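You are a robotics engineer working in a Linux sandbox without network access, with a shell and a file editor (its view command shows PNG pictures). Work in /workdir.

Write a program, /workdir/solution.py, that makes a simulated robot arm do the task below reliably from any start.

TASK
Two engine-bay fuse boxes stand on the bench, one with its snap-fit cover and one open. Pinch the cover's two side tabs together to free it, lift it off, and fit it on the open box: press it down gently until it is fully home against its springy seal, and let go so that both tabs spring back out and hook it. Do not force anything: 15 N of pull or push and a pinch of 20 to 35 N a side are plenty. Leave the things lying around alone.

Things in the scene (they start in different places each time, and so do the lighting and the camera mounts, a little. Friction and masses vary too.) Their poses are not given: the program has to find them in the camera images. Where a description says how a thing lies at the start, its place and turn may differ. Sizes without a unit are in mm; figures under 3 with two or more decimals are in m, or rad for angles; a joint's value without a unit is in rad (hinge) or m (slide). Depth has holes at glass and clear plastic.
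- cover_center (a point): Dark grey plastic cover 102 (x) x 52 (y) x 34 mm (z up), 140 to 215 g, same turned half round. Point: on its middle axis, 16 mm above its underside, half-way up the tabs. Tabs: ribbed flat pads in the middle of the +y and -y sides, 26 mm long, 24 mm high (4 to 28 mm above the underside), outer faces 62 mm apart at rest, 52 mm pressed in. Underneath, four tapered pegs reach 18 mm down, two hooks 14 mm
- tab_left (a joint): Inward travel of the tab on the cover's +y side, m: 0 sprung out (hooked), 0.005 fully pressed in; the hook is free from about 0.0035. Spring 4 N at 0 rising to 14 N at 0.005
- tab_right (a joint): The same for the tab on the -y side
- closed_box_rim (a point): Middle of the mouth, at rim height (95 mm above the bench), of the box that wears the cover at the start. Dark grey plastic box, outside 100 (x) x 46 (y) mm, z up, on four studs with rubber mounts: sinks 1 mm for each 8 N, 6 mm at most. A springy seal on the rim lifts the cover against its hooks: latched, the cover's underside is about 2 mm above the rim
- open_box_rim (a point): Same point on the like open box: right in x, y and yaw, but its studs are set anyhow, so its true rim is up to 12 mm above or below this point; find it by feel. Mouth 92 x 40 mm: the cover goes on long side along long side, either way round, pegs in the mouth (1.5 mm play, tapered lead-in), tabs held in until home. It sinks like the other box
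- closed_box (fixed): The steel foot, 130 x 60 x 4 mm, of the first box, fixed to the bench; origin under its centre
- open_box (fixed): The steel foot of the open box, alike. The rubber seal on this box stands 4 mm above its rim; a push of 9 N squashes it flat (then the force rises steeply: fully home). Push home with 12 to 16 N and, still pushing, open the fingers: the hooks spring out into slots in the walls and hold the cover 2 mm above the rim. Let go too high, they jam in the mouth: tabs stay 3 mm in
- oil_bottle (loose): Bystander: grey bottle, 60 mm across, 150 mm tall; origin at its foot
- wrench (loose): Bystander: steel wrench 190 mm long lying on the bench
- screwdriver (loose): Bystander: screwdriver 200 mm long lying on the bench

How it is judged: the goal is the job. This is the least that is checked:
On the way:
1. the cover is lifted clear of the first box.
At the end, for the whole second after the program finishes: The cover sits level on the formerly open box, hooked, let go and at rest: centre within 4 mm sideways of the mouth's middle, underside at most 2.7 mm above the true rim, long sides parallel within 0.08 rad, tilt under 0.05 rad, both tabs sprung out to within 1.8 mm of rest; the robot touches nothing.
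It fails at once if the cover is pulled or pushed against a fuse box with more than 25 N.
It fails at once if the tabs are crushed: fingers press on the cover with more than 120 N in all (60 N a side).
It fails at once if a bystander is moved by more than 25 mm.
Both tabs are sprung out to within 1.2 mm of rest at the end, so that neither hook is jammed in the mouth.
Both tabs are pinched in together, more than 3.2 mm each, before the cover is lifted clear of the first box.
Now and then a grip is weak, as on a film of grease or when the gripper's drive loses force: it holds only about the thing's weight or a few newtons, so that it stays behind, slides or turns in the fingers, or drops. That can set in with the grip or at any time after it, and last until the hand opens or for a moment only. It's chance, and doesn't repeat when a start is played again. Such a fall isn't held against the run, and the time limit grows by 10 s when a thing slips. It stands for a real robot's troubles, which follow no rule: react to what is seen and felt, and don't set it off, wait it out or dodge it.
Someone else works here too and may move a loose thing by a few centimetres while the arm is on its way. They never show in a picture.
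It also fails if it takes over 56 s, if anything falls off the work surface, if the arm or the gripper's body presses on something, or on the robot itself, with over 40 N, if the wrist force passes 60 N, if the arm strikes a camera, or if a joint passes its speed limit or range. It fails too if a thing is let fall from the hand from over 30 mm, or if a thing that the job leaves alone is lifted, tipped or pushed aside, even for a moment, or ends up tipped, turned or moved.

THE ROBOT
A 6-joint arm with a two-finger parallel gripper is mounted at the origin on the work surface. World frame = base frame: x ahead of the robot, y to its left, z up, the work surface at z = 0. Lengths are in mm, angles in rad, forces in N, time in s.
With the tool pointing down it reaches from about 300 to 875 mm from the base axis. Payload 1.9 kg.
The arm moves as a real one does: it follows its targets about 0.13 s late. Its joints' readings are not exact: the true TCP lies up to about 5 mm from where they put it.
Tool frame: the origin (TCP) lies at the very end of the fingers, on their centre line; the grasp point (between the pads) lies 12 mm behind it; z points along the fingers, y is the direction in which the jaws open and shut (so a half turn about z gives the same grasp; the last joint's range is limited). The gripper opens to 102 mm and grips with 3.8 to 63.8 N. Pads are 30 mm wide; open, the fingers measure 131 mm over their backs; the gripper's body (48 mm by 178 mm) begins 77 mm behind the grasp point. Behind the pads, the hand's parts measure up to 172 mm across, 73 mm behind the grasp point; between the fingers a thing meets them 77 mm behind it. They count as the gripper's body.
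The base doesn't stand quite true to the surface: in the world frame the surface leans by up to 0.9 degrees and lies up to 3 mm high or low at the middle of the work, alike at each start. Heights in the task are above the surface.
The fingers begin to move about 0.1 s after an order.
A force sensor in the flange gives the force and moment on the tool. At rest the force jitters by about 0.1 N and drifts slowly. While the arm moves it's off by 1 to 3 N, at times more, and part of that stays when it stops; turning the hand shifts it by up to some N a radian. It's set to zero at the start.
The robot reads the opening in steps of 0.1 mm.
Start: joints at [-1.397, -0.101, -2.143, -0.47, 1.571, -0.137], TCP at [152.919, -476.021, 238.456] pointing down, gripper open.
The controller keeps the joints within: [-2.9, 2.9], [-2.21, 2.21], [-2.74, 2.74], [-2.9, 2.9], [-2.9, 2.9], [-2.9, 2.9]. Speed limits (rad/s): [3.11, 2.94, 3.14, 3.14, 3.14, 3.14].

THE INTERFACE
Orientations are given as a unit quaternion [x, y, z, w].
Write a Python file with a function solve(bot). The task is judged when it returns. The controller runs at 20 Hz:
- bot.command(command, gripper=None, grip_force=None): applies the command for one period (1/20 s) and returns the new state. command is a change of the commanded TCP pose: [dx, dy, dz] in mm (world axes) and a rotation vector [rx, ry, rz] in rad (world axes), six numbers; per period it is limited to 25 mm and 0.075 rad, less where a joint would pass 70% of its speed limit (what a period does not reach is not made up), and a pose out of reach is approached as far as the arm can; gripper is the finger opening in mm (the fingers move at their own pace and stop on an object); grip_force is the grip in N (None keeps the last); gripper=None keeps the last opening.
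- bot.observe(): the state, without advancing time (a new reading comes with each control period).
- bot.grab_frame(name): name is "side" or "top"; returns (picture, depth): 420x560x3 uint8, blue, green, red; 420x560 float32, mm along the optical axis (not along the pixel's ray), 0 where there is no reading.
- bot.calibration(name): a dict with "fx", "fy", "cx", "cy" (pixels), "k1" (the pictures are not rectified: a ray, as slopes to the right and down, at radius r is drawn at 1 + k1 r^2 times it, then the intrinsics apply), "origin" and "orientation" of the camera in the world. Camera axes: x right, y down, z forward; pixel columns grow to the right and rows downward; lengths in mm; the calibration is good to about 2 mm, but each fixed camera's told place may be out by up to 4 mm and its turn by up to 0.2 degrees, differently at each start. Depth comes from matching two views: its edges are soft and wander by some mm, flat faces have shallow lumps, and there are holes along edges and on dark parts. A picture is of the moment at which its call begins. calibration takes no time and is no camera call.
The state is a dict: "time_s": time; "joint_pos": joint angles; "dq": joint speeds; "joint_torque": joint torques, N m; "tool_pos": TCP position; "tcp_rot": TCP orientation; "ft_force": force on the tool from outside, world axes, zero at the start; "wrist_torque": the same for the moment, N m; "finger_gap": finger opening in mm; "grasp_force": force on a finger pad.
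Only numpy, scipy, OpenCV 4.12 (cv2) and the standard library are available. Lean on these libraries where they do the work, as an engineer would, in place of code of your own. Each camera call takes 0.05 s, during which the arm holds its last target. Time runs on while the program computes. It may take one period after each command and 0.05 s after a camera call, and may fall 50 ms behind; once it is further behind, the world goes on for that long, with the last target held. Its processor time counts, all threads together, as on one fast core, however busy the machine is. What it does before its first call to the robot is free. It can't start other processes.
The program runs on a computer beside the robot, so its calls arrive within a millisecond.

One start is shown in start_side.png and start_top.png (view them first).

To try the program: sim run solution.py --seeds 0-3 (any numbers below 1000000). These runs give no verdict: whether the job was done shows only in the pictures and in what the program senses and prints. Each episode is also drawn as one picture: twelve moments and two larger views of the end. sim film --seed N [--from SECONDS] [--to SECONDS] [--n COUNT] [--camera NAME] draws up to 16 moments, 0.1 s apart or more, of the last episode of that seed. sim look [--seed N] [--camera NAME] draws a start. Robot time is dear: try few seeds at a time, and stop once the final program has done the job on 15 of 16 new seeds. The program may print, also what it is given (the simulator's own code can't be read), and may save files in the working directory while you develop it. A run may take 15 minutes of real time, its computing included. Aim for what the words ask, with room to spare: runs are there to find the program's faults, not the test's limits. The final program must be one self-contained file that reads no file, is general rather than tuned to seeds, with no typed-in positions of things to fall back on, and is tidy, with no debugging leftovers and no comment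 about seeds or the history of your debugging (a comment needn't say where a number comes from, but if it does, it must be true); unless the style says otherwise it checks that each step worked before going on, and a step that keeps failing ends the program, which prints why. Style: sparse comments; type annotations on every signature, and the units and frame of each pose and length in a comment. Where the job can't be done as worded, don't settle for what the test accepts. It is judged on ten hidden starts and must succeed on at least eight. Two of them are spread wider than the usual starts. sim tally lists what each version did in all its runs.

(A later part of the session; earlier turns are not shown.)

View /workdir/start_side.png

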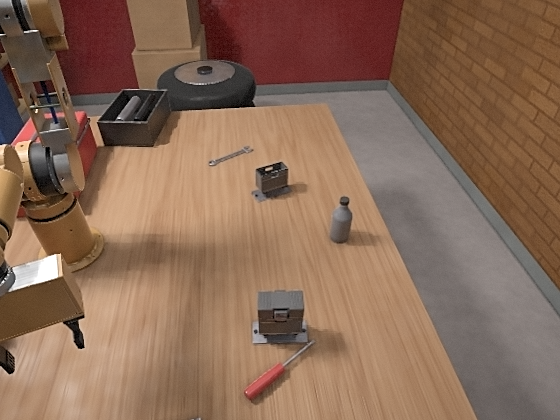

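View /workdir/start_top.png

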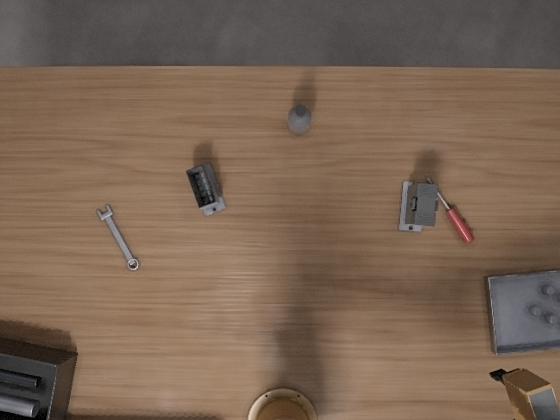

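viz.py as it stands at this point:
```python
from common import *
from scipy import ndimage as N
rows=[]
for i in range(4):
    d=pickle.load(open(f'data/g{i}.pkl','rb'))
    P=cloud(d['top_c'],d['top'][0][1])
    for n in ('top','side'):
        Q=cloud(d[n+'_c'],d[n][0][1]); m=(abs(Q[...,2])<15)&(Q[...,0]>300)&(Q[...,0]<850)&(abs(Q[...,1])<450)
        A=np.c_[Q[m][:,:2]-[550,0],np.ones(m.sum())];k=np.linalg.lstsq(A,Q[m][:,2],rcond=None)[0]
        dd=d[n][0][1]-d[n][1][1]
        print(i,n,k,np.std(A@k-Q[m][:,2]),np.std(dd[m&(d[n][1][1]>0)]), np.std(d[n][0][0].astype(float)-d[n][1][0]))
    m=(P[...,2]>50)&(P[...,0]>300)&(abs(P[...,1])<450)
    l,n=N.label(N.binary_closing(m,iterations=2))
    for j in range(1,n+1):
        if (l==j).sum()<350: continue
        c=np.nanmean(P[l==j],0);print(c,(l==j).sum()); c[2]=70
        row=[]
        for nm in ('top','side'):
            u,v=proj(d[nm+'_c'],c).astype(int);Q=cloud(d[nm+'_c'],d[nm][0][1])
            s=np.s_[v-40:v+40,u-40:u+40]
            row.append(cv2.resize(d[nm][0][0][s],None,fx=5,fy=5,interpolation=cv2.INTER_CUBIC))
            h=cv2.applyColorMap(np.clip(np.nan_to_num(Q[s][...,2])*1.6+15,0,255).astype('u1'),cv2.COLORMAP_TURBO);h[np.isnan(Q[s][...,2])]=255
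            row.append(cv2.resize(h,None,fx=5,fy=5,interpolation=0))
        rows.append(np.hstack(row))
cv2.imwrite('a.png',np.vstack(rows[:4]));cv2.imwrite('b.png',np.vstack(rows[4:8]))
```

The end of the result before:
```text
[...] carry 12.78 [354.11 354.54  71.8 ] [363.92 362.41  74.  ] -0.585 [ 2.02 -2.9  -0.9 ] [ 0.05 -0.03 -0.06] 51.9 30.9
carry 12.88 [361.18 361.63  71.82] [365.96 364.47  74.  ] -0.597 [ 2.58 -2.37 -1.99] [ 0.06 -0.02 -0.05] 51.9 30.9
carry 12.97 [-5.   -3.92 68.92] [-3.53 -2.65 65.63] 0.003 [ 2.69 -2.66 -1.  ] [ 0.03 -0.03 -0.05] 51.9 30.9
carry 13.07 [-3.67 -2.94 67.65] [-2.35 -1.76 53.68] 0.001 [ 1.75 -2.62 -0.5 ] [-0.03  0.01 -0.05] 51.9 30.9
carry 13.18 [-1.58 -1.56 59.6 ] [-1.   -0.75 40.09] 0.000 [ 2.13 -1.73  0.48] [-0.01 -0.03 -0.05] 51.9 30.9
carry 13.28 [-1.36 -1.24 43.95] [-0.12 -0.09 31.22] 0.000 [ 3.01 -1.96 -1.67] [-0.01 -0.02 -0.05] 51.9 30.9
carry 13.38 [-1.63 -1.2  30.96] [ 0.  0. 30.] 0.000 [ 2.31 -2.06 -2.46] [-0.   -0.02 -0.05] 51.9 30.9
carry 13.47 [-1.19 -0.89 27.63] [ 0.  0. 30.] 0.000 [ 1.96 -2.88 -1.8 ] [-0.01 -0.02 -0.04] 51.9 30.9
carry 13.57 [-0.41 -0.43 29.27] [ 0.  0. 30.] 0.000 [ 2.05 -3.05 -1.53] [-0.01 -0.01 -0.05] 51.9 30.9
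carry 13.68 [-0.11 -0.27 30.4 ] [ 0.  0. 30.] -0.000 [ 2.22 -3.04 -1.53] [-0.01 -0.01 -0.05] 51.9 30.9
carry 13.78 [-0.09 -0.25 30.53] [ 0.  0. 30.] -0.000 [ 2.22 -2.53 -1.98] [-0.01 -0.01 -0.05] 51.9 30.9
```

```bash
cd /workdir; cat > p1.py <<'E'
"""Move the snap-fit cover from the closed fuse box to the open one.

Lengths are in mm, angles in rad, forces in N, moments in N m. Unless noted, poses are in the
bench frame: the world frame tipped and raised so that the bench top is z = 0.
"""
from __future__ import annotations

from dataclasses import dataclass
from itertools import product
from typing import Any, Callable, Sequence

import cv2
import numpy as np
from scipy import ndimage, optimize
from scipy.spatial.transform import Rotation

cv2.setNumThreads(1)

Vec = np.ndarray
Block = tuple[Vec, Vec]  # centre and half sizes, mm, in the frame of the part

UP = np.array([0.0, 0.0, 1.0])
WORK_MIDDLE = np.array([550.0, 0.0, 0.0])  # mm, world frame
WORK_AREA = np.array([[250.0, -560.0], [950.0, 560.0]])  # mm, bench frame, x-y corners

# Sizes, mm. The cover's frame has its origin in the middle of its underside.
RIM_HEIGHT = 95.0  # above the bench
BOX_DEPTH = 62.0
SEAL = 4.0
LATCHED = 2.0  # underside above the rim
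COVER_HEIGHT = 34.0
PEG = 18.0
TABS_OUT, TABS_IN = 62.0, 52.0  # across the tabs
GRIP_HEIGHT = 4.0  # TCP above the underside, with the pads centred on the tabs
OPENING = 88.0
CARRY_HEIGHT = 180.0  # TCP above the bench: the pegs clear the bottle

PINCH_FORCE = 30.0
PUSH_FORCE = 14.0
PULL_LIMIT = 11.0


class StepFailed(Exception):
    """A step did not work; the message says why."""


def turn(yaw: float) -> Vec:
    return Rotation.from_euler("z", yaw).as_matrix()


def heading(rot: Vec) -> float:
    return float(np.arctan2(rot[1, 0], rot[0, 0]))


def block(length: float, width: float, low: float, high: float, x: float = 0, y: float = 0) -> Block:
    return np.array([x, y, (low + high) / 2]), np.array([length, width, high - low]) / 2


@dataclass
class Pose:
    pos: Vec  # mm, bench frame
    rot: Vec  # part frame to bench frame

    def local(self, points: Vec) -> Vec:
        return (points - self.pos) @ self.rot


FOOT = block(130, 60, 0, 4)  # origin on the bench
COVER = [block(102, 52, 0, COVER_HEIGHT), block(26, TABS_OUT, 4, 28)]
OPEN_BOX = [block(100, 46, -BOX_DEPTH, SEAL)]  # origin in the middle of the rim
CLOSED_BOX = [block(100, 46, -BOX_DEPTH, LATCHED)] + [(c + LATCHED * UP, h) for c, h in COVER]


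# ---------------------------------------------------------------- seeing


class Camera:
    def __init__(self, bot: Any, name: str) -> None:
        cal = bot.calibration(name)
        self.bot, self.name, self.k1 = bot, name, cal["k1"]
        self.matrix = np.array([[cal["fx"], 0, cal["cx"]], [0, cal["fy"], cal["cy"]], [0, 0, 1]])
        # In the world frame until level_cameras has run.
        self.pose = Pose(np.array(cal["origin"], float), Rotation.from_quat(cal["orientation"]).as_matrix())
        pixels = np.mgrid[:420, :560][::-1].reshape(2, -1).T.astype(np.float32)
        slopes = cv2.undistortPoints(pixels[:, None], self.matrix, np.array([self.k1, 0, 0, 0]))
        self.rays = np.dstack([slopes.reshape(420, 560, 2), np.ones((420, 560))])

    def capture(self, count: int) -> None:
        pictures, depths = zip(*(self.bot.grab_frame(self.name) for _ in range(count)))
        seen = np.count_nonzero(depths, axis=0)
        depth = np.where(seen > count // 2, np.sum(depths, axis=0) / np.maximum(seen, 1), np.nan)
        self.depth = depth.astype(np.float32)  # mm along the optical axis
        colour = np.sqrt(np.mean(pictures, axis=0, dtype=np.float32) / 25)
        grey = colour.mean(2, keepdims=True)
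        # Hue tells grey parts from the wood better than brightness does.
        self.contrast = cv2.GaussianBlur(grey + 5 * (colour - grey), (0, 0), 0.9)

    def cloud(self) -> Vec:
        """One point for each pixel, mm, NaN where there is no depth."""
        return (self.rays * self.depth[..., None]) @ self.pose.rot.T + self.pose.pos

    def project(self, points: Vec) -> tuple[Vec, Vec]:
        """Pixels and depths (mm) of points (mm, bench frame)."""
        q = self.pose.local(points)
        u, v = q[..., 0] / q[..., 2], q[..., 1] / q[..., 2]
        bend = 1 + self.k1 * (u * u + v * v)
        pixels = np.stack([u * bend, v * bend], -1) * self.matrix.diagonal()[:2] + self.matrix[:2, 2]
        return pixels, q[..., 2]


def plane_pose(plane: Vec) -> Pose:
    """The bench frame in the world frame, from the plane z = plane . (x, y, 1) in mm."""
    rot = Rotation.align_vectors([[-plane[0], -plane[1], 1]], [UP])[0].as_matrix()
    return Pose(WORK_MIDDLE + UP * (plane @ (WORK_MIDDLE + UP)) - rot @ WORK_MIDDLE, rot)


def level_cameras(cameras: Sequence[Camera]) -> Pose:
    """Put each camera in the bench frame, and return that frame's pose in the world."""
    planes = []
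    for camera in cameras:
        points = camera.cloud()[::3, ::3].reshape(-1, 3)
        points = points[(abs(points - WORK_MIDDLE) < [300, 450, 20]).all(1)]
        if len(points) < 500:
            raise StepFailed(f"the {camera.name} camera does not see the bench")
        terms, plane = np.c_[points[:, :2], np.ones(len(points))], np.zeros(3)
        for band in (20, 8, 5):
            near = abs(terms @ plane - points[:, 2]) < band
            plane = np.linalg.lstsq(terms[near], points[near, 2], rcond=None)[0]
        bench = plane_pose(plane)
        camera.pose = Pose(bench.local(camera.pose.pos), bench.rot.T @ camera.pose.rot)
        planes.append(plane)
    return plane_pose(np.mean(planes, axis=0))


def clusters(points: Vec) -> list[Vec]:
    """Group the points (mm, bench frame) of the work area by their place in plan."""
    points = points[((points[:, :2] > WORK_AREA[0]) & (points[:, :2] < WORK_AREA[1])).all(1)]
    cells = tuple(((points[:, :2] - WORK_AREA[0]) / 5).astype(int).T)
    grid = np.zeros(((WORK_AREA[1] - WORK_AREA[0]) / 5).astype(int))
    np.add.at(grid, cells, 1)
    labels, count = ndimage.label(ndimage.uniform_filter(grid, 3) > 1.2)
    groups = [points[labels[cells] == i] for i in range(1, count + 1)]
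    return [group for group in groups if len(group) > 150]


def outline(points: Vec) -> tuple[Pose, Vec]:
    """Middle of a cluster's top, x along its length, and its length and width (mm)."""
    top = np.percentile(points[:, 2], 93)
    plan = points[points[:, 2] > top - 35, :2]
    yaws = np.arange(-np.pi / 2, np.pi / 2, 0.03)
    along = np.array([np.cos(yaws), np.sin(yaws)])
    across = np.array([-np.sin(yaws), np.cos(yaws)])
    ends = np.array([np.percentile(plan @ axis, [3, 97], axis=0) for axis in (along, across)])
    sizes = ends[:, 1] - ends[:, 0]
    i = np.argmin(np.where(sizes[0] >= sizes[1], sizes.prod(0), np.inf))
    rot = turn(yaws[i])
    return Pose(rot @ np.r_[ends[..., i].mean(1), top], rot), sizes[:, i]


def hidden(points: Vec, blocks: Sequence[Block], eye: Vec) -> Vec:
    """Which points the blocks hide from the eye (all mm, in the frame of the part)."""
    result = np.zeros(points.shape[:-1], bool)
    for centre, half in blocks:
        t = np.sort([(centre + side * (half - 0.1) - points) / (eye - points) for side in (-1, 1)], axis=0)
        result |= np.maximum(t[0].max(-1), 0) < t[1].min(-1)
    return result


def edge_samples(blocks: Sequence[Block]) -> Vec:
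    """Runs of four points along the blocks' edges, mm, in the frame of the part."""
    runs = []
    for (centre, half), axis, a, b in product(blocks, range(3), (-1, 1), (-1, 1)):
        along, first, second = np.roll(np.eye(3), -axis, axis=0)
        middle = (a * first + b * second) * half
        if half[axis] > 6 and (half[2] > 3 or middle[2] > 0):
            count = 4 * round(half[axis] / 8)
            steps = ((np.arange(count) + 0.5) * 2 / count - 1) * half[axis]
            runs.append((centre + middle + steps[:, None] * along).reshape(-1, 4, 3))
    return np.concatenate(runs)


def face_samples(part: Block) -> Vec:
    """Points on a block's faces, clear of its edges, mm, in the frame of the part."""
    centre, half = part
    points = []
    for axis in range(3):
        lines = [np.linspace(8 - h, h - 8, round(h / 6)) for h in half]
        lines[axis] = np.array([-half[axis], half[axis]])
        points += product(*lines)
    return centre + np.array(points)


def match(camera: Camera, blocks: Sequence[Block], guess: Pose, spread: Sequence[float], *,
          foot: bool = False, solid: Sequence[Block] = (), screens: Sequence[Block] = ()) -> tuple[Pose, float]:
    """Fit a part to the picture's edges, and its solid blocks to the depth; also give a score.

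    spread bounds the search in the guess's own frame: three shifts (mm) and three turns (rad).
    With foot, the part stands over a steel foot. Screens are blocks that only hide things.
    """
    eye = guess.local(camera.pose.pos)
    feet = [(FOOT[0] - guess.pos[2] * UP, FOOT[1])] if foot else []
    everything = [*blocks, *feet, *screens]
    edges = edge_samples([*blocks, *feet])
    edges = edges[~hidden(edges, everything, eye).any(1)]
    grounded = foot & (edges[..., 2] < 6 - guess.pos[2])
    faces = np.vstack([np.empty((0, 3)), *map(face_samples, solid)])
    faces = faces[~hidden(faces, everything, eye)]
    pixels = camera.project(edges @ guess.rot.T + guess.pos)[0]
    tangents = pixels[:, -1] - pixels[:, 0]
    lengths = np.linalg.norm(tangents, axis=1)
    normals = (tangents[:, ::-1] * [0.5, -0.5] / lengths[:, None])[:, None]
    limits = np.array(spread, float)
    free = limits > 0

    def poses(trials: Vec) -> tuple[Vec, Vec]:
        moves = np.zeros((trials.shape[1], 6))
        moves[:, free] = trials.T
        return guess.pos + moves[:, :3] @ guess.rot.T, guess.rot @ Rotation.from_rotvec(moves[:, 3:]).as_matrix()

    def sample(image: Vec, at: Vec) -> Vec:
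        return cv2.remap(image, at.reshape(len(at), -1, 2).astype(np.float32), None, cv2.INTER_LINEAR)

    def cost(trials: Vec) -> Vec:
        pos, rot = poses(trials)
        points = edges.reshape(-1, 3) @ rot.transpose(0, 2, 1) + pos[:, None]
        points[:, grounded.ravel(), 2] = FOOT[0][2] + FOOT[1][2]
        at = camera.project(points)[0].reshape(len(pos), -1, 4, 2)
        step = sample(camera.contrast, at + normals) - sample(camera.contrast, at - normals)
        strength = np.linalg.norm(step.reshape(len(pos), -1, 4, 3).mean(2), axis=-1)
        total = -((strength + 0.01) ** 0.7) @ lengths / lengths.sum()
        if len(faces):
            at, depth = camera.project(faces @ rot.transpose(0, 2, 1) + pos[:, None])
            miss = np.nan_to_num((sample(camera.depth, at) - depth) / 10, nan=0.7)
            total += 0.3 * np.minimum(miss**2, 1).mean(1)
        return total

    best = optimize.differential_evolution(
        cost, np.c_[-limits, limits][free], popsize=14, maxiter=28, tol=1e-3, mutation=(0.4, 0.9),
        recombination=0.9, vectorized=True, updating="deferred", polish=False, seed=0)
    pos, rot = poses(best.x[:, None])
    return Pose(pos[0], rot[0]), -best.fun


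def blend(top: Pose, side: Pose) -> Pose:
    """Merge the two cameras' estimates, trusting the side camera less along its view."""
    rot = Rotation.from_matrix([top.rot, side.rot]).mean().as_matrix()
    return Pose(top.pos + [0.5, 0.35, 0.5] * (side.pos - top.pos), rot)


@dataclass
class Box:
    rim: Pose  # middle of the rim, from both cameras
    side_rim: Pose  # the same as the side camera alone has it


def find_boxes(top: Camera, side: Camera) -> tuple[Box, Box]:
    """The closed box and the open box."""
    points = np.vstack([camera.cloud().reshape(-1, 3) for camera in (top, side)])
    found: dict[bool, list[tuple[float, Box]]] = {True: [], False: []}
    for group in clusters(points[(points[:, 2] > 45) & (points[:, 2] < 170)]):
        guess, (length, width) = outline(group)
        if not (75 < length < 120 and 30 < width < 72 and 65 < guess.pos[2] < 142):
            continue
        closed = bool(guess.pos[2] > RIM_HEIGHT + 24)
        guess.pos[2] = RIM_HEIGHT if closed else guess.pos[2] + 4
        blocks, solid = (CLOSED_BOX, CLOSED_BOX[:2]) if closed else (OPEN_BOX, [])
        by_side, score = match(side, blocks, guess, [9, 9, 0 if closed else 8, 0, 0, 0.13], foot=True, solid=solid)
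        guess.pos[2], guess.rot = by_side.pos[2], by_side.rot
        by_top, _ = match(top, blocks, guess, [9, 9, 0, 0, 0, 0.06], foot=True, solid=solid)
        found[closed].append((score, Box(blend(by_top, by_side), by_side)))
        dbg('box', closed, by_side.pos, heading(by_side.rot), by_top.pos - by_side.pos, heading(by_top.rot) - heading(by_side.rot), score, _)
    if not (found[True] and found[False]):
        raise StepFailed("the cameras do not show one closed and one open fuse box")
    closed_box, open_box = (max(found[kind], key=lambda entry: entry[0])[1] for kind in (True, False))
    return closed_box, open_box
E
cat > t4.py <<'E'
exec(open('p1.py').read())
import pickle,time
np.set_printoptions(precision=2,suppress=True,linewidth=160)
def dbg(*a): print(*[round(x,3) if isinstance(x,float) else x for x in a])
class B:
    def __init__(s,i): s.d=pickle.load(open(f'data/g{i}.pkl','rb'));s.k=0
    def calibration(s,n): return s.d[n+'_c']
    def grab_frame(s,n): s.k+=1;return s.d[n][s.k%4]
for i in range(8):
    b=B(i);cams=[Camera(b,n) for n in('top','side')];t=time.time()
    for c in cams:c.capture(4)
    level_cameras(cams);find_boxes(*cams);print(i,time.time()-t)
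E
python3 t4.py
```

```text
box False [571.07 -46.22  99.93] 0.27 [ 1.46 -1.17  0.  ] -0.009 0.669 0.551
box True [604.54 166.09  95.  ] -0.572 [1.08 0.51 0.  ] 0.011 0.372 0.254
0 0.2794523239135742
box True [ 417.68 -163.85   95.  ] 0.541 [0.79 5.15 0.  ] 0.004 0.429 0.249
box False [560.68 337.27  98.17] -0.087 [2.05 0.74 0.  ] -0.007 0.606 0.493
1 0.26108837127685547
box False [435.73 213.47  88.82] -0.431 [-4.56 -1.91  0.  ] 0.023 0.545 0.438
box True [ 588.48 -262.28   95.  ] 0.103 [-2.84 -4.8   0.  ] 0.013 0.448 0.25
2 0.2675056457519531
box False [ 530.65 -155.77   93.52] -0.537 [-3.89 -1.91  0.  ] -0.047 0.753 0.486
box True [554.49 244.85  95.  ] -0.496 [-5.07  3.49  0.  ] 0.022 0.464 0.317
3 0.24772858619689941
box False [ 546.46 -156.17  104.  ] -0.393 [-0.57  0.34  0.  ] 0.005 0.415 0.461
box True [612.54 130.11  95.  ] -0.523 [-1.08  0.11  0.  ] 0.014 0.286 0.235
4 0.2808864116668701
box True [ 405.74 -240.23   95.  ] -0.253 [-0.67 -0.8   0.  ] -0.028 0.589 0.273
box False [529.67 134.39  95.78] -0.547 [1.65 0.62 0.  ] 0.007 0.635 0.43
5 0.20381379127502441
box True [497.24 154.45  95.  ] -0.167 [-1.24 -7.07  0.  ] 0.008 0.402 0.266
box False [ 588.15 -155.78   82.4 ] -0.206 [ 0.79 -5.89  0.  ] 0.008 0.493 0.412
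6 0.2674679756164551
box True [ 446.33 -259.5    95.  ] -0.33 [ 1.01 -5.01  0.  ] 0.011 0.403 0.264
box False [594.25 159.94  86.15] 0.391 [ 0.94 -4.79  0.  ] -0.004 0.442 0.489
7 0.26682567596435547
```

```bash
cd /workdir; cat > p2.py <<'E'


# ---------------------------------------------------------------- moving


def hand_down(yaw: float, pos: Vec) -> Vec:
    """Tool pointing down at pos (mm, bench frame), the way round that suits the last joint."""
    bearing = np.arctan2(pos[1], pos[0])
    return turn(bearing + (yaw - bearing + np.pi / 2) % np.pi - np.pi / 2) @ np.diag([1.0, -1.0, -1.0])


class Arm:
    """The robot in the bench frame: target and tool are the commanded and measured TCP poses."""

    def __init__(self, bot: Any, bench: Pose) -> None:
        self.bot, self.bench = bot, bench
        self.zero = np.zeros((2, 3))
        self.read(bot.observe())
        self.target = Pose(self.tool.pos.copy(), self.tool.rot)

    def read(self, state: dict[str, Any]) -> None:
        rot = self.bench.rot.T @ Rotation.from_quat(state["tcp_rot"]).as_matrix()
        self.tool = Pose(self.bench.local(state["tool_pos"]), rot)
        self.wrench = np.array([state["ft_force"], state["wrist_torque"]]) @ self.bench.rot - self.zero
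        self.gap, self.pad_force, self.time = state["finger_gap"], state["grasp_force"], state["time_s"]
        trace(self)

    def step(self, shift: Vec = np.zeros(3), spin: Vec = np.zeros(3), gap: float | None = None) -> None:
        """One period: shift (mm) and spin (rotation vector) the target, in bench axes."""
        self.target = Pose(self.target.pos + shift, Rotation.from_rotvec(spin).as_matrix() @ self.target.rot)
        self.read(self.bot.command(np.r_[self.bench.rot @ shift, self.bench.rot @ spin], gap, PINCH_FORCE))

    def wait(self, periods: int, gap: float | None = None) -> None:
        for _ in range(periods):
            self.step(gap=gap)

    def tare(self) -> None:
        """Let the arm come to rest, and zero the force sensor."""
        self.wait(5)
        readings = []
        for _ in range(3):
            self.step()
            readings.append(self.wrench)
        self.zero = self.zero + np.mean(readings, axis=0)
        self.wrench = self.wrench - np.mean(readings, axis=0)

    def move(self, pos: Vec, rot: Vec | None = None, speed: float = 400, gap: float | None = None,
             watch: Callable[[], None] | None = None) -> None:
        """Go to pos (mm, bench frame) at up to speed (mm/s), calling watch each period."""
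        start = self.target
        spin = Rotation.from_matrix((start.rot if rot is None else rot) @ start.rot.T).as_rotvec()
        distance = np.linalg.norm(pos - start.pos)
        seconds = max(1.57 * distance / speed, 1.3 * np.linalg.norm(spin), np.sqrt(distance / 250))
        shares = (1 - np.cos(np.linspace(0, np.pi, int(20 * seconds) + 3))) / 2
        keep_out = min(340, np.hypot(*start.pos[:2]), np.hypot(*pos[:2]))  # mm from the base axis
        for share, part in zip(shares[1:], np.diff(shares)):
            point = start.pos + share * (pos - start.pos)
            point[:2] *= max(1, keep_out / np.hypot(*point[:2]))
            self.step(point - self.target.pos, spin * part, gap)
            if watch:
                watch()

    def rise(self, height: float, watch: Callable[[], None] | None = None) -> None:
        """Go straight up or down to a TCP height (mm above the bench)."""
        self.move(np.r_[self.target.pos[:2], height], speed=250, watch=watch)

    def comply(self, rise: float, gap: float | None = None, gain: float = 0.06) -> None:
        """One period: rise (mm) while yielding sideways by gain (mm/N) and about the vertical."""
        force, moment = self.wrench
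        sideways = np.clip(gain * force[:2], -0.8, 0.8)
        self.step(np.r_[sideways, rise], UP * np.clip(0.01 * moment[2], -0.004, 0.004), gap)


# ---------------------------------------------------------------- the job


class Job:
    def __init__(self, bot: Any) -> None:
        self.top, self.side = Camera(bot, "top"), Camera(bot, "side")
        self.look(4)
        self.arm = Arm(bot, level_cameras([self.top, self.side]))
        self.closed_box, self.open_box = find_boxes(self.top, self.side)

    def look(self, count: int) -> None:
        self.top.capture(count)
        self.side.capture(count)

    def close_on_tabs(self, gap: float, pace: float) -> None:
        """Close to gap (mm) at pace (mm a period), letting the tabs centre the hand."""
        arm = self.arm
        order = arm.gap
        for _ in range(80):
            if np.linalg.norm(arm.wrench[0, :2]) < 7:
                order = max(gap, order - pace)
            arm.comply(0, order, gain=0.1 if arm.gap > TABS_IN + 3 else 0.04)
            if order == gap:
                break
        for _ in range(5):
            arm.comply(0, gain=0.04)

    def check_hold(self) -> None:
        if self.arm.gap < TABS_IN - 3:
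            raise StepFailed("the cover is not between the fingers")

    def tabs_are_in(self) -> bool:
        return abs(self.arm.gap - TABS_IN) < 1.8

    def pinch(self, cover: Pose) -> None:
        arm = self.arm
        grip = cover.pos + GRIP_HEIGHT * UP
        arm.move(np.r_[grip[:2], CARRY_HEIGHT], hand_down(heading(cover.rot), grip), speed=480, gap=OPENING)
        arm.move(grip, speed=160)
        arm.tare()
        tag('pinch', Pose(grip, cover.rot))
        self.close_on_tabs(TABS_IN - 6, 1.2)
        dbg('pinched', cover.local(arm.tool.pos), arm.gap, arm.pad_force)
        if not self.tabs_are_in():
            raise StepFailed(f"the tabs did not go in: the fingers are {arm.gap:.1f} mm apart")

    def lift(self) -> None:
        arm = self.arm
        tag('lift')
        clear = arm.tool.pos[2] + PEG + SEAL
        for _ in range(60):
            arm.comply(np.clip(0.08 * (PULL_LIMIT + arm.wrench[0, 2]), -1, 1))
            self.check_hold()
            if arm.tool.pos[2] > clear:
                break
        else:
            raise StepFailed("the cover does not come off")
        arm.rise(CARRY_HEIGHT, self.check_hold)

    def carry(self, offset: Vec) -> Vec:
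        arm, box = self.arm, self.open_box
        tag('carry', box.rim)
        above = np.r_[box.rim.pos[:2] + offset[:2], CARRY_HEIGHT]
        arm.move(above, hand_down(heading(box.rim.rot), above), watch=self.check_hold)
        arm.wait(5)
        self.check_hold()
        self.side.capture(2)
        guess = Pose(np.r_[box.side_rim.pos[:2], arm.tool.pos[2] - GRIP_HEIGHT - 8], box.rim.rot)
        seen, score = match(self.side, COVER[:1], guess, [14, 0, 18, 0, 0.4, 0], solid=COVER[:1], screens=FINGERS)
        dbg('inhand', guess.local(seen.pos) - [0, 0, 8], Rotation.from_matrix(guess.rot.T @ seen.rot).as_rotvec(), score)
        snap(self, 'inhand', guess=guess, seen=seen)
        return np.r_[above[:2], box.rim.pos[2] + GRIP_HEIGHT]

    def push_home(self, home: float) -> None:
        """Press down until the cover is home, which should be near TCP height home (mm)."""
        arm = self.arm
        tag('push')
        firm = 0
        for _ in range(120):
            push, above = arm.wrench[0, 2], arm.tool.pos[2] - home
            arm.comply(np.clip(0.06 * (push - PUSH_FORCE - 1), -0.8, 0.8))
            firm = firm + 1 if push > PUSH_FORCE - 1 else 0
            if above < -12:
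                raise StepFailed("the fingers slid down the cover")
            if firm == 4:
                dbg('home', self.open_box.rim.local(arm.tool.pos), heading(self.open_box.rim.rot.T @ arm.tool.rot), above, push)
                return
        raise StepFailed("the cover does not go home")

    def let_go_and_check(self) -> None:
        """Open the fingers while pushing, then feel that both tabs are out and the hooks hold."""
        arm = self.arm
        tag('release')
        home = arm.tool.pos
        arm.wait(5, TABS_OUT + 12)
        arm.move(home + (LATCHED + 1.5) * UP)
        arm.tare()
        tag('feel')
        self.close_on_tabs(TABS_OUT - 1.5, 1.5)
        weaker_pad = arm.pad_force - abs(arm.wrench[0] @ arm.tool.rot[:, 1]) / 2
        start, pull = arm.tool.pos[2], 0.0
        tag('tug')
        while pull < 4.5 and arm.target.pos[2] < start + 5:
            arm.comply(0.3)
            pull = -arm.wrench[0, 2]
        dbg('check', arm.gap, weaker_pad, pull, arm.tool.pos[2] - start)
        arm.wait(5, OPENING)
        arm.rise(CARRY_HEIGHT)

    def run(self) -> None:
        rim = self.closed_box.rim
        cover = Pose(rim.pos + LATCHED * UP, rim.rot)
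        self.pinch(cover)
        self.lift()
        offset = self.arm.tool.pos - cover.pos
        home = self.carry(offset)
        self.arm.move(home + (PEG + SEAL + 10) * UP, speed=200, watch=self.check_hold)
        self.arm.tare()
        self.push_home(home[2])
        self.let_go_and_check()

FINGERS = [block(32, 90, 2, 200)]

def solve(bot: Any) -> None:
    job = Job(bot)
    try:
        job.run()
    except StepFailed as failure:
        print(f"Stopped: {failure}", job.arm.time)
        job.arm.wait(10, OPENING); job.arm.rise(200)
        p = job.arm.target.pos; job.arm.move(np.r_[p[:2] * 330 / np.hypot(*p[:2]), 270]); job.arm.wait(5)
        job.look(4); snap(job, 'fail')
E
cat > dev.py <<'E'

import os, pickle
np.set_printoptions(precision=2,suppress=True,linewidth=200)
_S={'tag':'','ref':Pose(np.zeros(3),np.eye(3)),'n':0,'t':0}
def _out():
    if 'f' not in _S:
        os.makedirs('logs',exist_ok=True);os.makedirs('snaps',exist_ok=True)
        n=0
        while True:
            try: _S['f']=open('logs/r%d.txt'%n,'x',buffering=1);break
            except FileExistsError: n+=1
        _S['id']=n;print('log',n)
    return _S['f']
def dbg(*a):
    f=_out();a=['%.1f'%_S['t']]+[round(float(x),3) if isinstance(x,(float,np.floating)) else x for x in a];print(*a);print('#',*a,file=f)
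def tag(t,ref=None):
    _S['tag']=t
    if ref is not None:_S['ref']=ref
def trace(a):
    r=_S['ref'];_S['t']=a.time
    print(_S['tag'],'%.2f'%a.time,r.local(a.tool.pos),r.local(getattr(a,'target',a.tool).pos),'%.3f'%heading(r.rot.T@a.tool.rot),a.wrench[0]@r.rot,a.wrench[1]@r.rot,'%.1f %.1f'%(a.gap,a.pad_force),file=_out())
def snap(job,name,**k):
    _out();_S['n']+=1
    d={c.name:{x:(v.__dict__ if isinstance(v,Pose) else v) for x,v in c.__dict__.items() if x not in('bot','rays')} for c in(job.top,job.side)}
    d.update({x:v.__dict__ if isinstance(v,Pose) else v for x,v in k.items()})
    d['boxes']=[[b.rim.__dict__,b.side_rim.__dict__] for b in(job.closed_box,job.open_box)]
    d['scene']=getattr(job,'scene',None)
    pickle.dump(d,open('snaps/%d_%d_%s.pkl'%(_S['id'],_S['n'],name),'wb'))
E
cat p1.py p2.py dev.py > x.py; sim run x.py --seeds 0-5
```

```text
seed 0: ran (17.72 s, 0.12 s of it while the program computed)
  peaks (forces smoothed over 0.04 s; joint_speed as a share of its limit): {'wrist_N': 12.9, 'joint_speed': 0.51}
  printed:
    log 3
    0.4 box False [570.87 -46.42 100.03] 0.267 [ 1.56 -0.68  0.  ] -0.003 0.668 0.55
    0.4 box True [604.58 165.96  95.  ] -0.579 [1.02 0.1  0.  ] 0.026 0.362 0.256
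    6.4 pinched [-0.3   1.4   4.36] 51.59 29.926
    10.0 inhand [1.83 0.   0.32] [-0.   -0.06 -0.  ] 0.391
    13.5 home [2.19 0.18 5.25] 0.007 1.29 14.372
    15.6 check 60.61 5.102 4.937 0.854
seed 1: ran (18.41 s, 0.11 s of it while the program computed)
  peaks (forces smoothed over 0.04 s; joint_speed as a share of its limit): {'wrist_N': 13.39, 'joint_speed': 0.39}
  printed:
    log 2
    0.4 box True [ 417.6  -163.93   95.  ] 0.54 [0.51 5.49 0.  ] -0.006 0.429 0.248
    0.4 box False [561.83 337.57  97.95] -0.089 [0.99 0.67 0.  ] -0.005 0.578 0.493
    6.2 pinched [-0.79 -2.47  4.52] 51.59 29.991
    10.6 inhand [ 1.28  0.   -4.27] [-0.    0.01 -0.  ] 0.534
    14.3 home [ 1.24 -1.43  6.54] -0.018 2.584 14.583
    16.3 check 60.61 5.547 5.144 0.791
seed 2: ran (18.41 s, 0.11 s of it while the program computed)
  peaks (forces smoothed over 0.04 s; joint_speed as a share of its limit): {'wrist_N': 13.5, 'joint_speed': 0.42}
  printed:
    log 0
    0.4 box False [ 530.51 -155.78   94.07] -0.535 [-3.77 -1.49  0.  ] -0.047 0.753 0.486
    0.4 box True [554.22 244.69  95.  ] -0.497 [-4.77  3.66  0.  ] 0.022 0.463 0.316
    6.6 pinched [ 0.2  -0.21  4.56] 51.7 29.983
    10.7 inhand [-4.75  0.   -1.44] [ 0.    0.02 -0.  ] 0.42
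    14.2 home [1.71 0.38 4.68] 0.009 0.723 14.909
    16.3 check 60.61 5.554 4.71 0.675
seed 3: ran (17.75 s, 0.15 s of it while the program computed)
  peaks (forces smoothed over 0.04 s; joint_speed as a share of its limit): {'wrist_N': 13.05, 'joint_speed': 0.35}
  printed:
    log 1
    0.4 box False [435.58 213.32  89.03] -0.429 [-4.24 -1.78  0.  ] 0.025 0.546 0.438
    0.4 box True [ 588.52 -262.25   95.  ] 0.102 [-2.67 -4.88  0.  ] 0.015 0.449 0.253
    5.7 pinched [0.28 2.38 4.54] 51.59 30.0
    10.2 inhand [ 2.83 -0.   -3.1 ] [-0.    0.01  0.  ] 0.497
    13.6 home [-1.17  2.12  7.13] 0.009 3.152 14.513
    15.6 check 60.61 5.631 4.713 0.68
seed 4: ran (17.97 s, 0.17 s of it while the program computed)
  peaks (forces smoothed over 0.04 s; joint_speed as a share of its limit): {'wrist_N': 12.56, 'joint_speed': 0.36}
  printed:
    log 4
    0.4 box False [ 546.48 -155.62  103.05] -0.393 [-0.59 -0.36  0.  ] 0.009 0.415 0.462
    0.4 box True [612.59 130.29  95.  ] -0.524 [-1.52  0.56  0.  ] 0.005 0.285 0.234
    6.4 pinched [-0.24  1.42  4.57] 51.59 29.988
    10.2 inhand [-1.02 -0.    0.85] [0.   0.04 0.  ] 0.314
    13.7 home [1.88 1.48 4.4 ] 0.0 0.438 14.122
    15.8 check 60.61 5.297 5.516 0.9
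seed 5: ran (16.83 s, 0.13 s of it while the program computed)
  peaks (forces smoothed over 0.04 s; joint_speed as a share of its limit): {'wrist_N': 12.75, 'joint_speed': 0.35}
  printed:
    log 5
    0.4 box True [ 405.71 -240.15   95.  ] -0.252 [-0.61 -0.76  0.  ] -0.029 0.589 0.271
    0.4 box False [529.75 134.78  95.6 ] -0.541 [1.63 0.6  0.  ] -0.007 0.636 0.43
    5.1 pinched [0.14 0.61 4.33] 51.59 29.999
    9.1 inhand [ 1.8  -0.   -3.22] [-0.   -0.02  0.  ] 0.487
    12.6 home [-0.37  0.47  6.34] -0.003 2.378 14.363
    14.7 check 60.61 5.204 5.467 0.927
seed 0 drawn, picture: /workdir/pics/film_15_0.png
seed 1 drawn, picture: /workdir/pics/film_15_1.png
seed 2 drawn, picture: /workdir/pics/film_15_2.png
seed 3 drawn, picture: /workdir/pics/film_15_3.png
seed 4 drawn, picture: /workdir/pics/film_15_4.png
seed 5 drawn, picture: /workdir/pics/film_15_5.png
6 run
```

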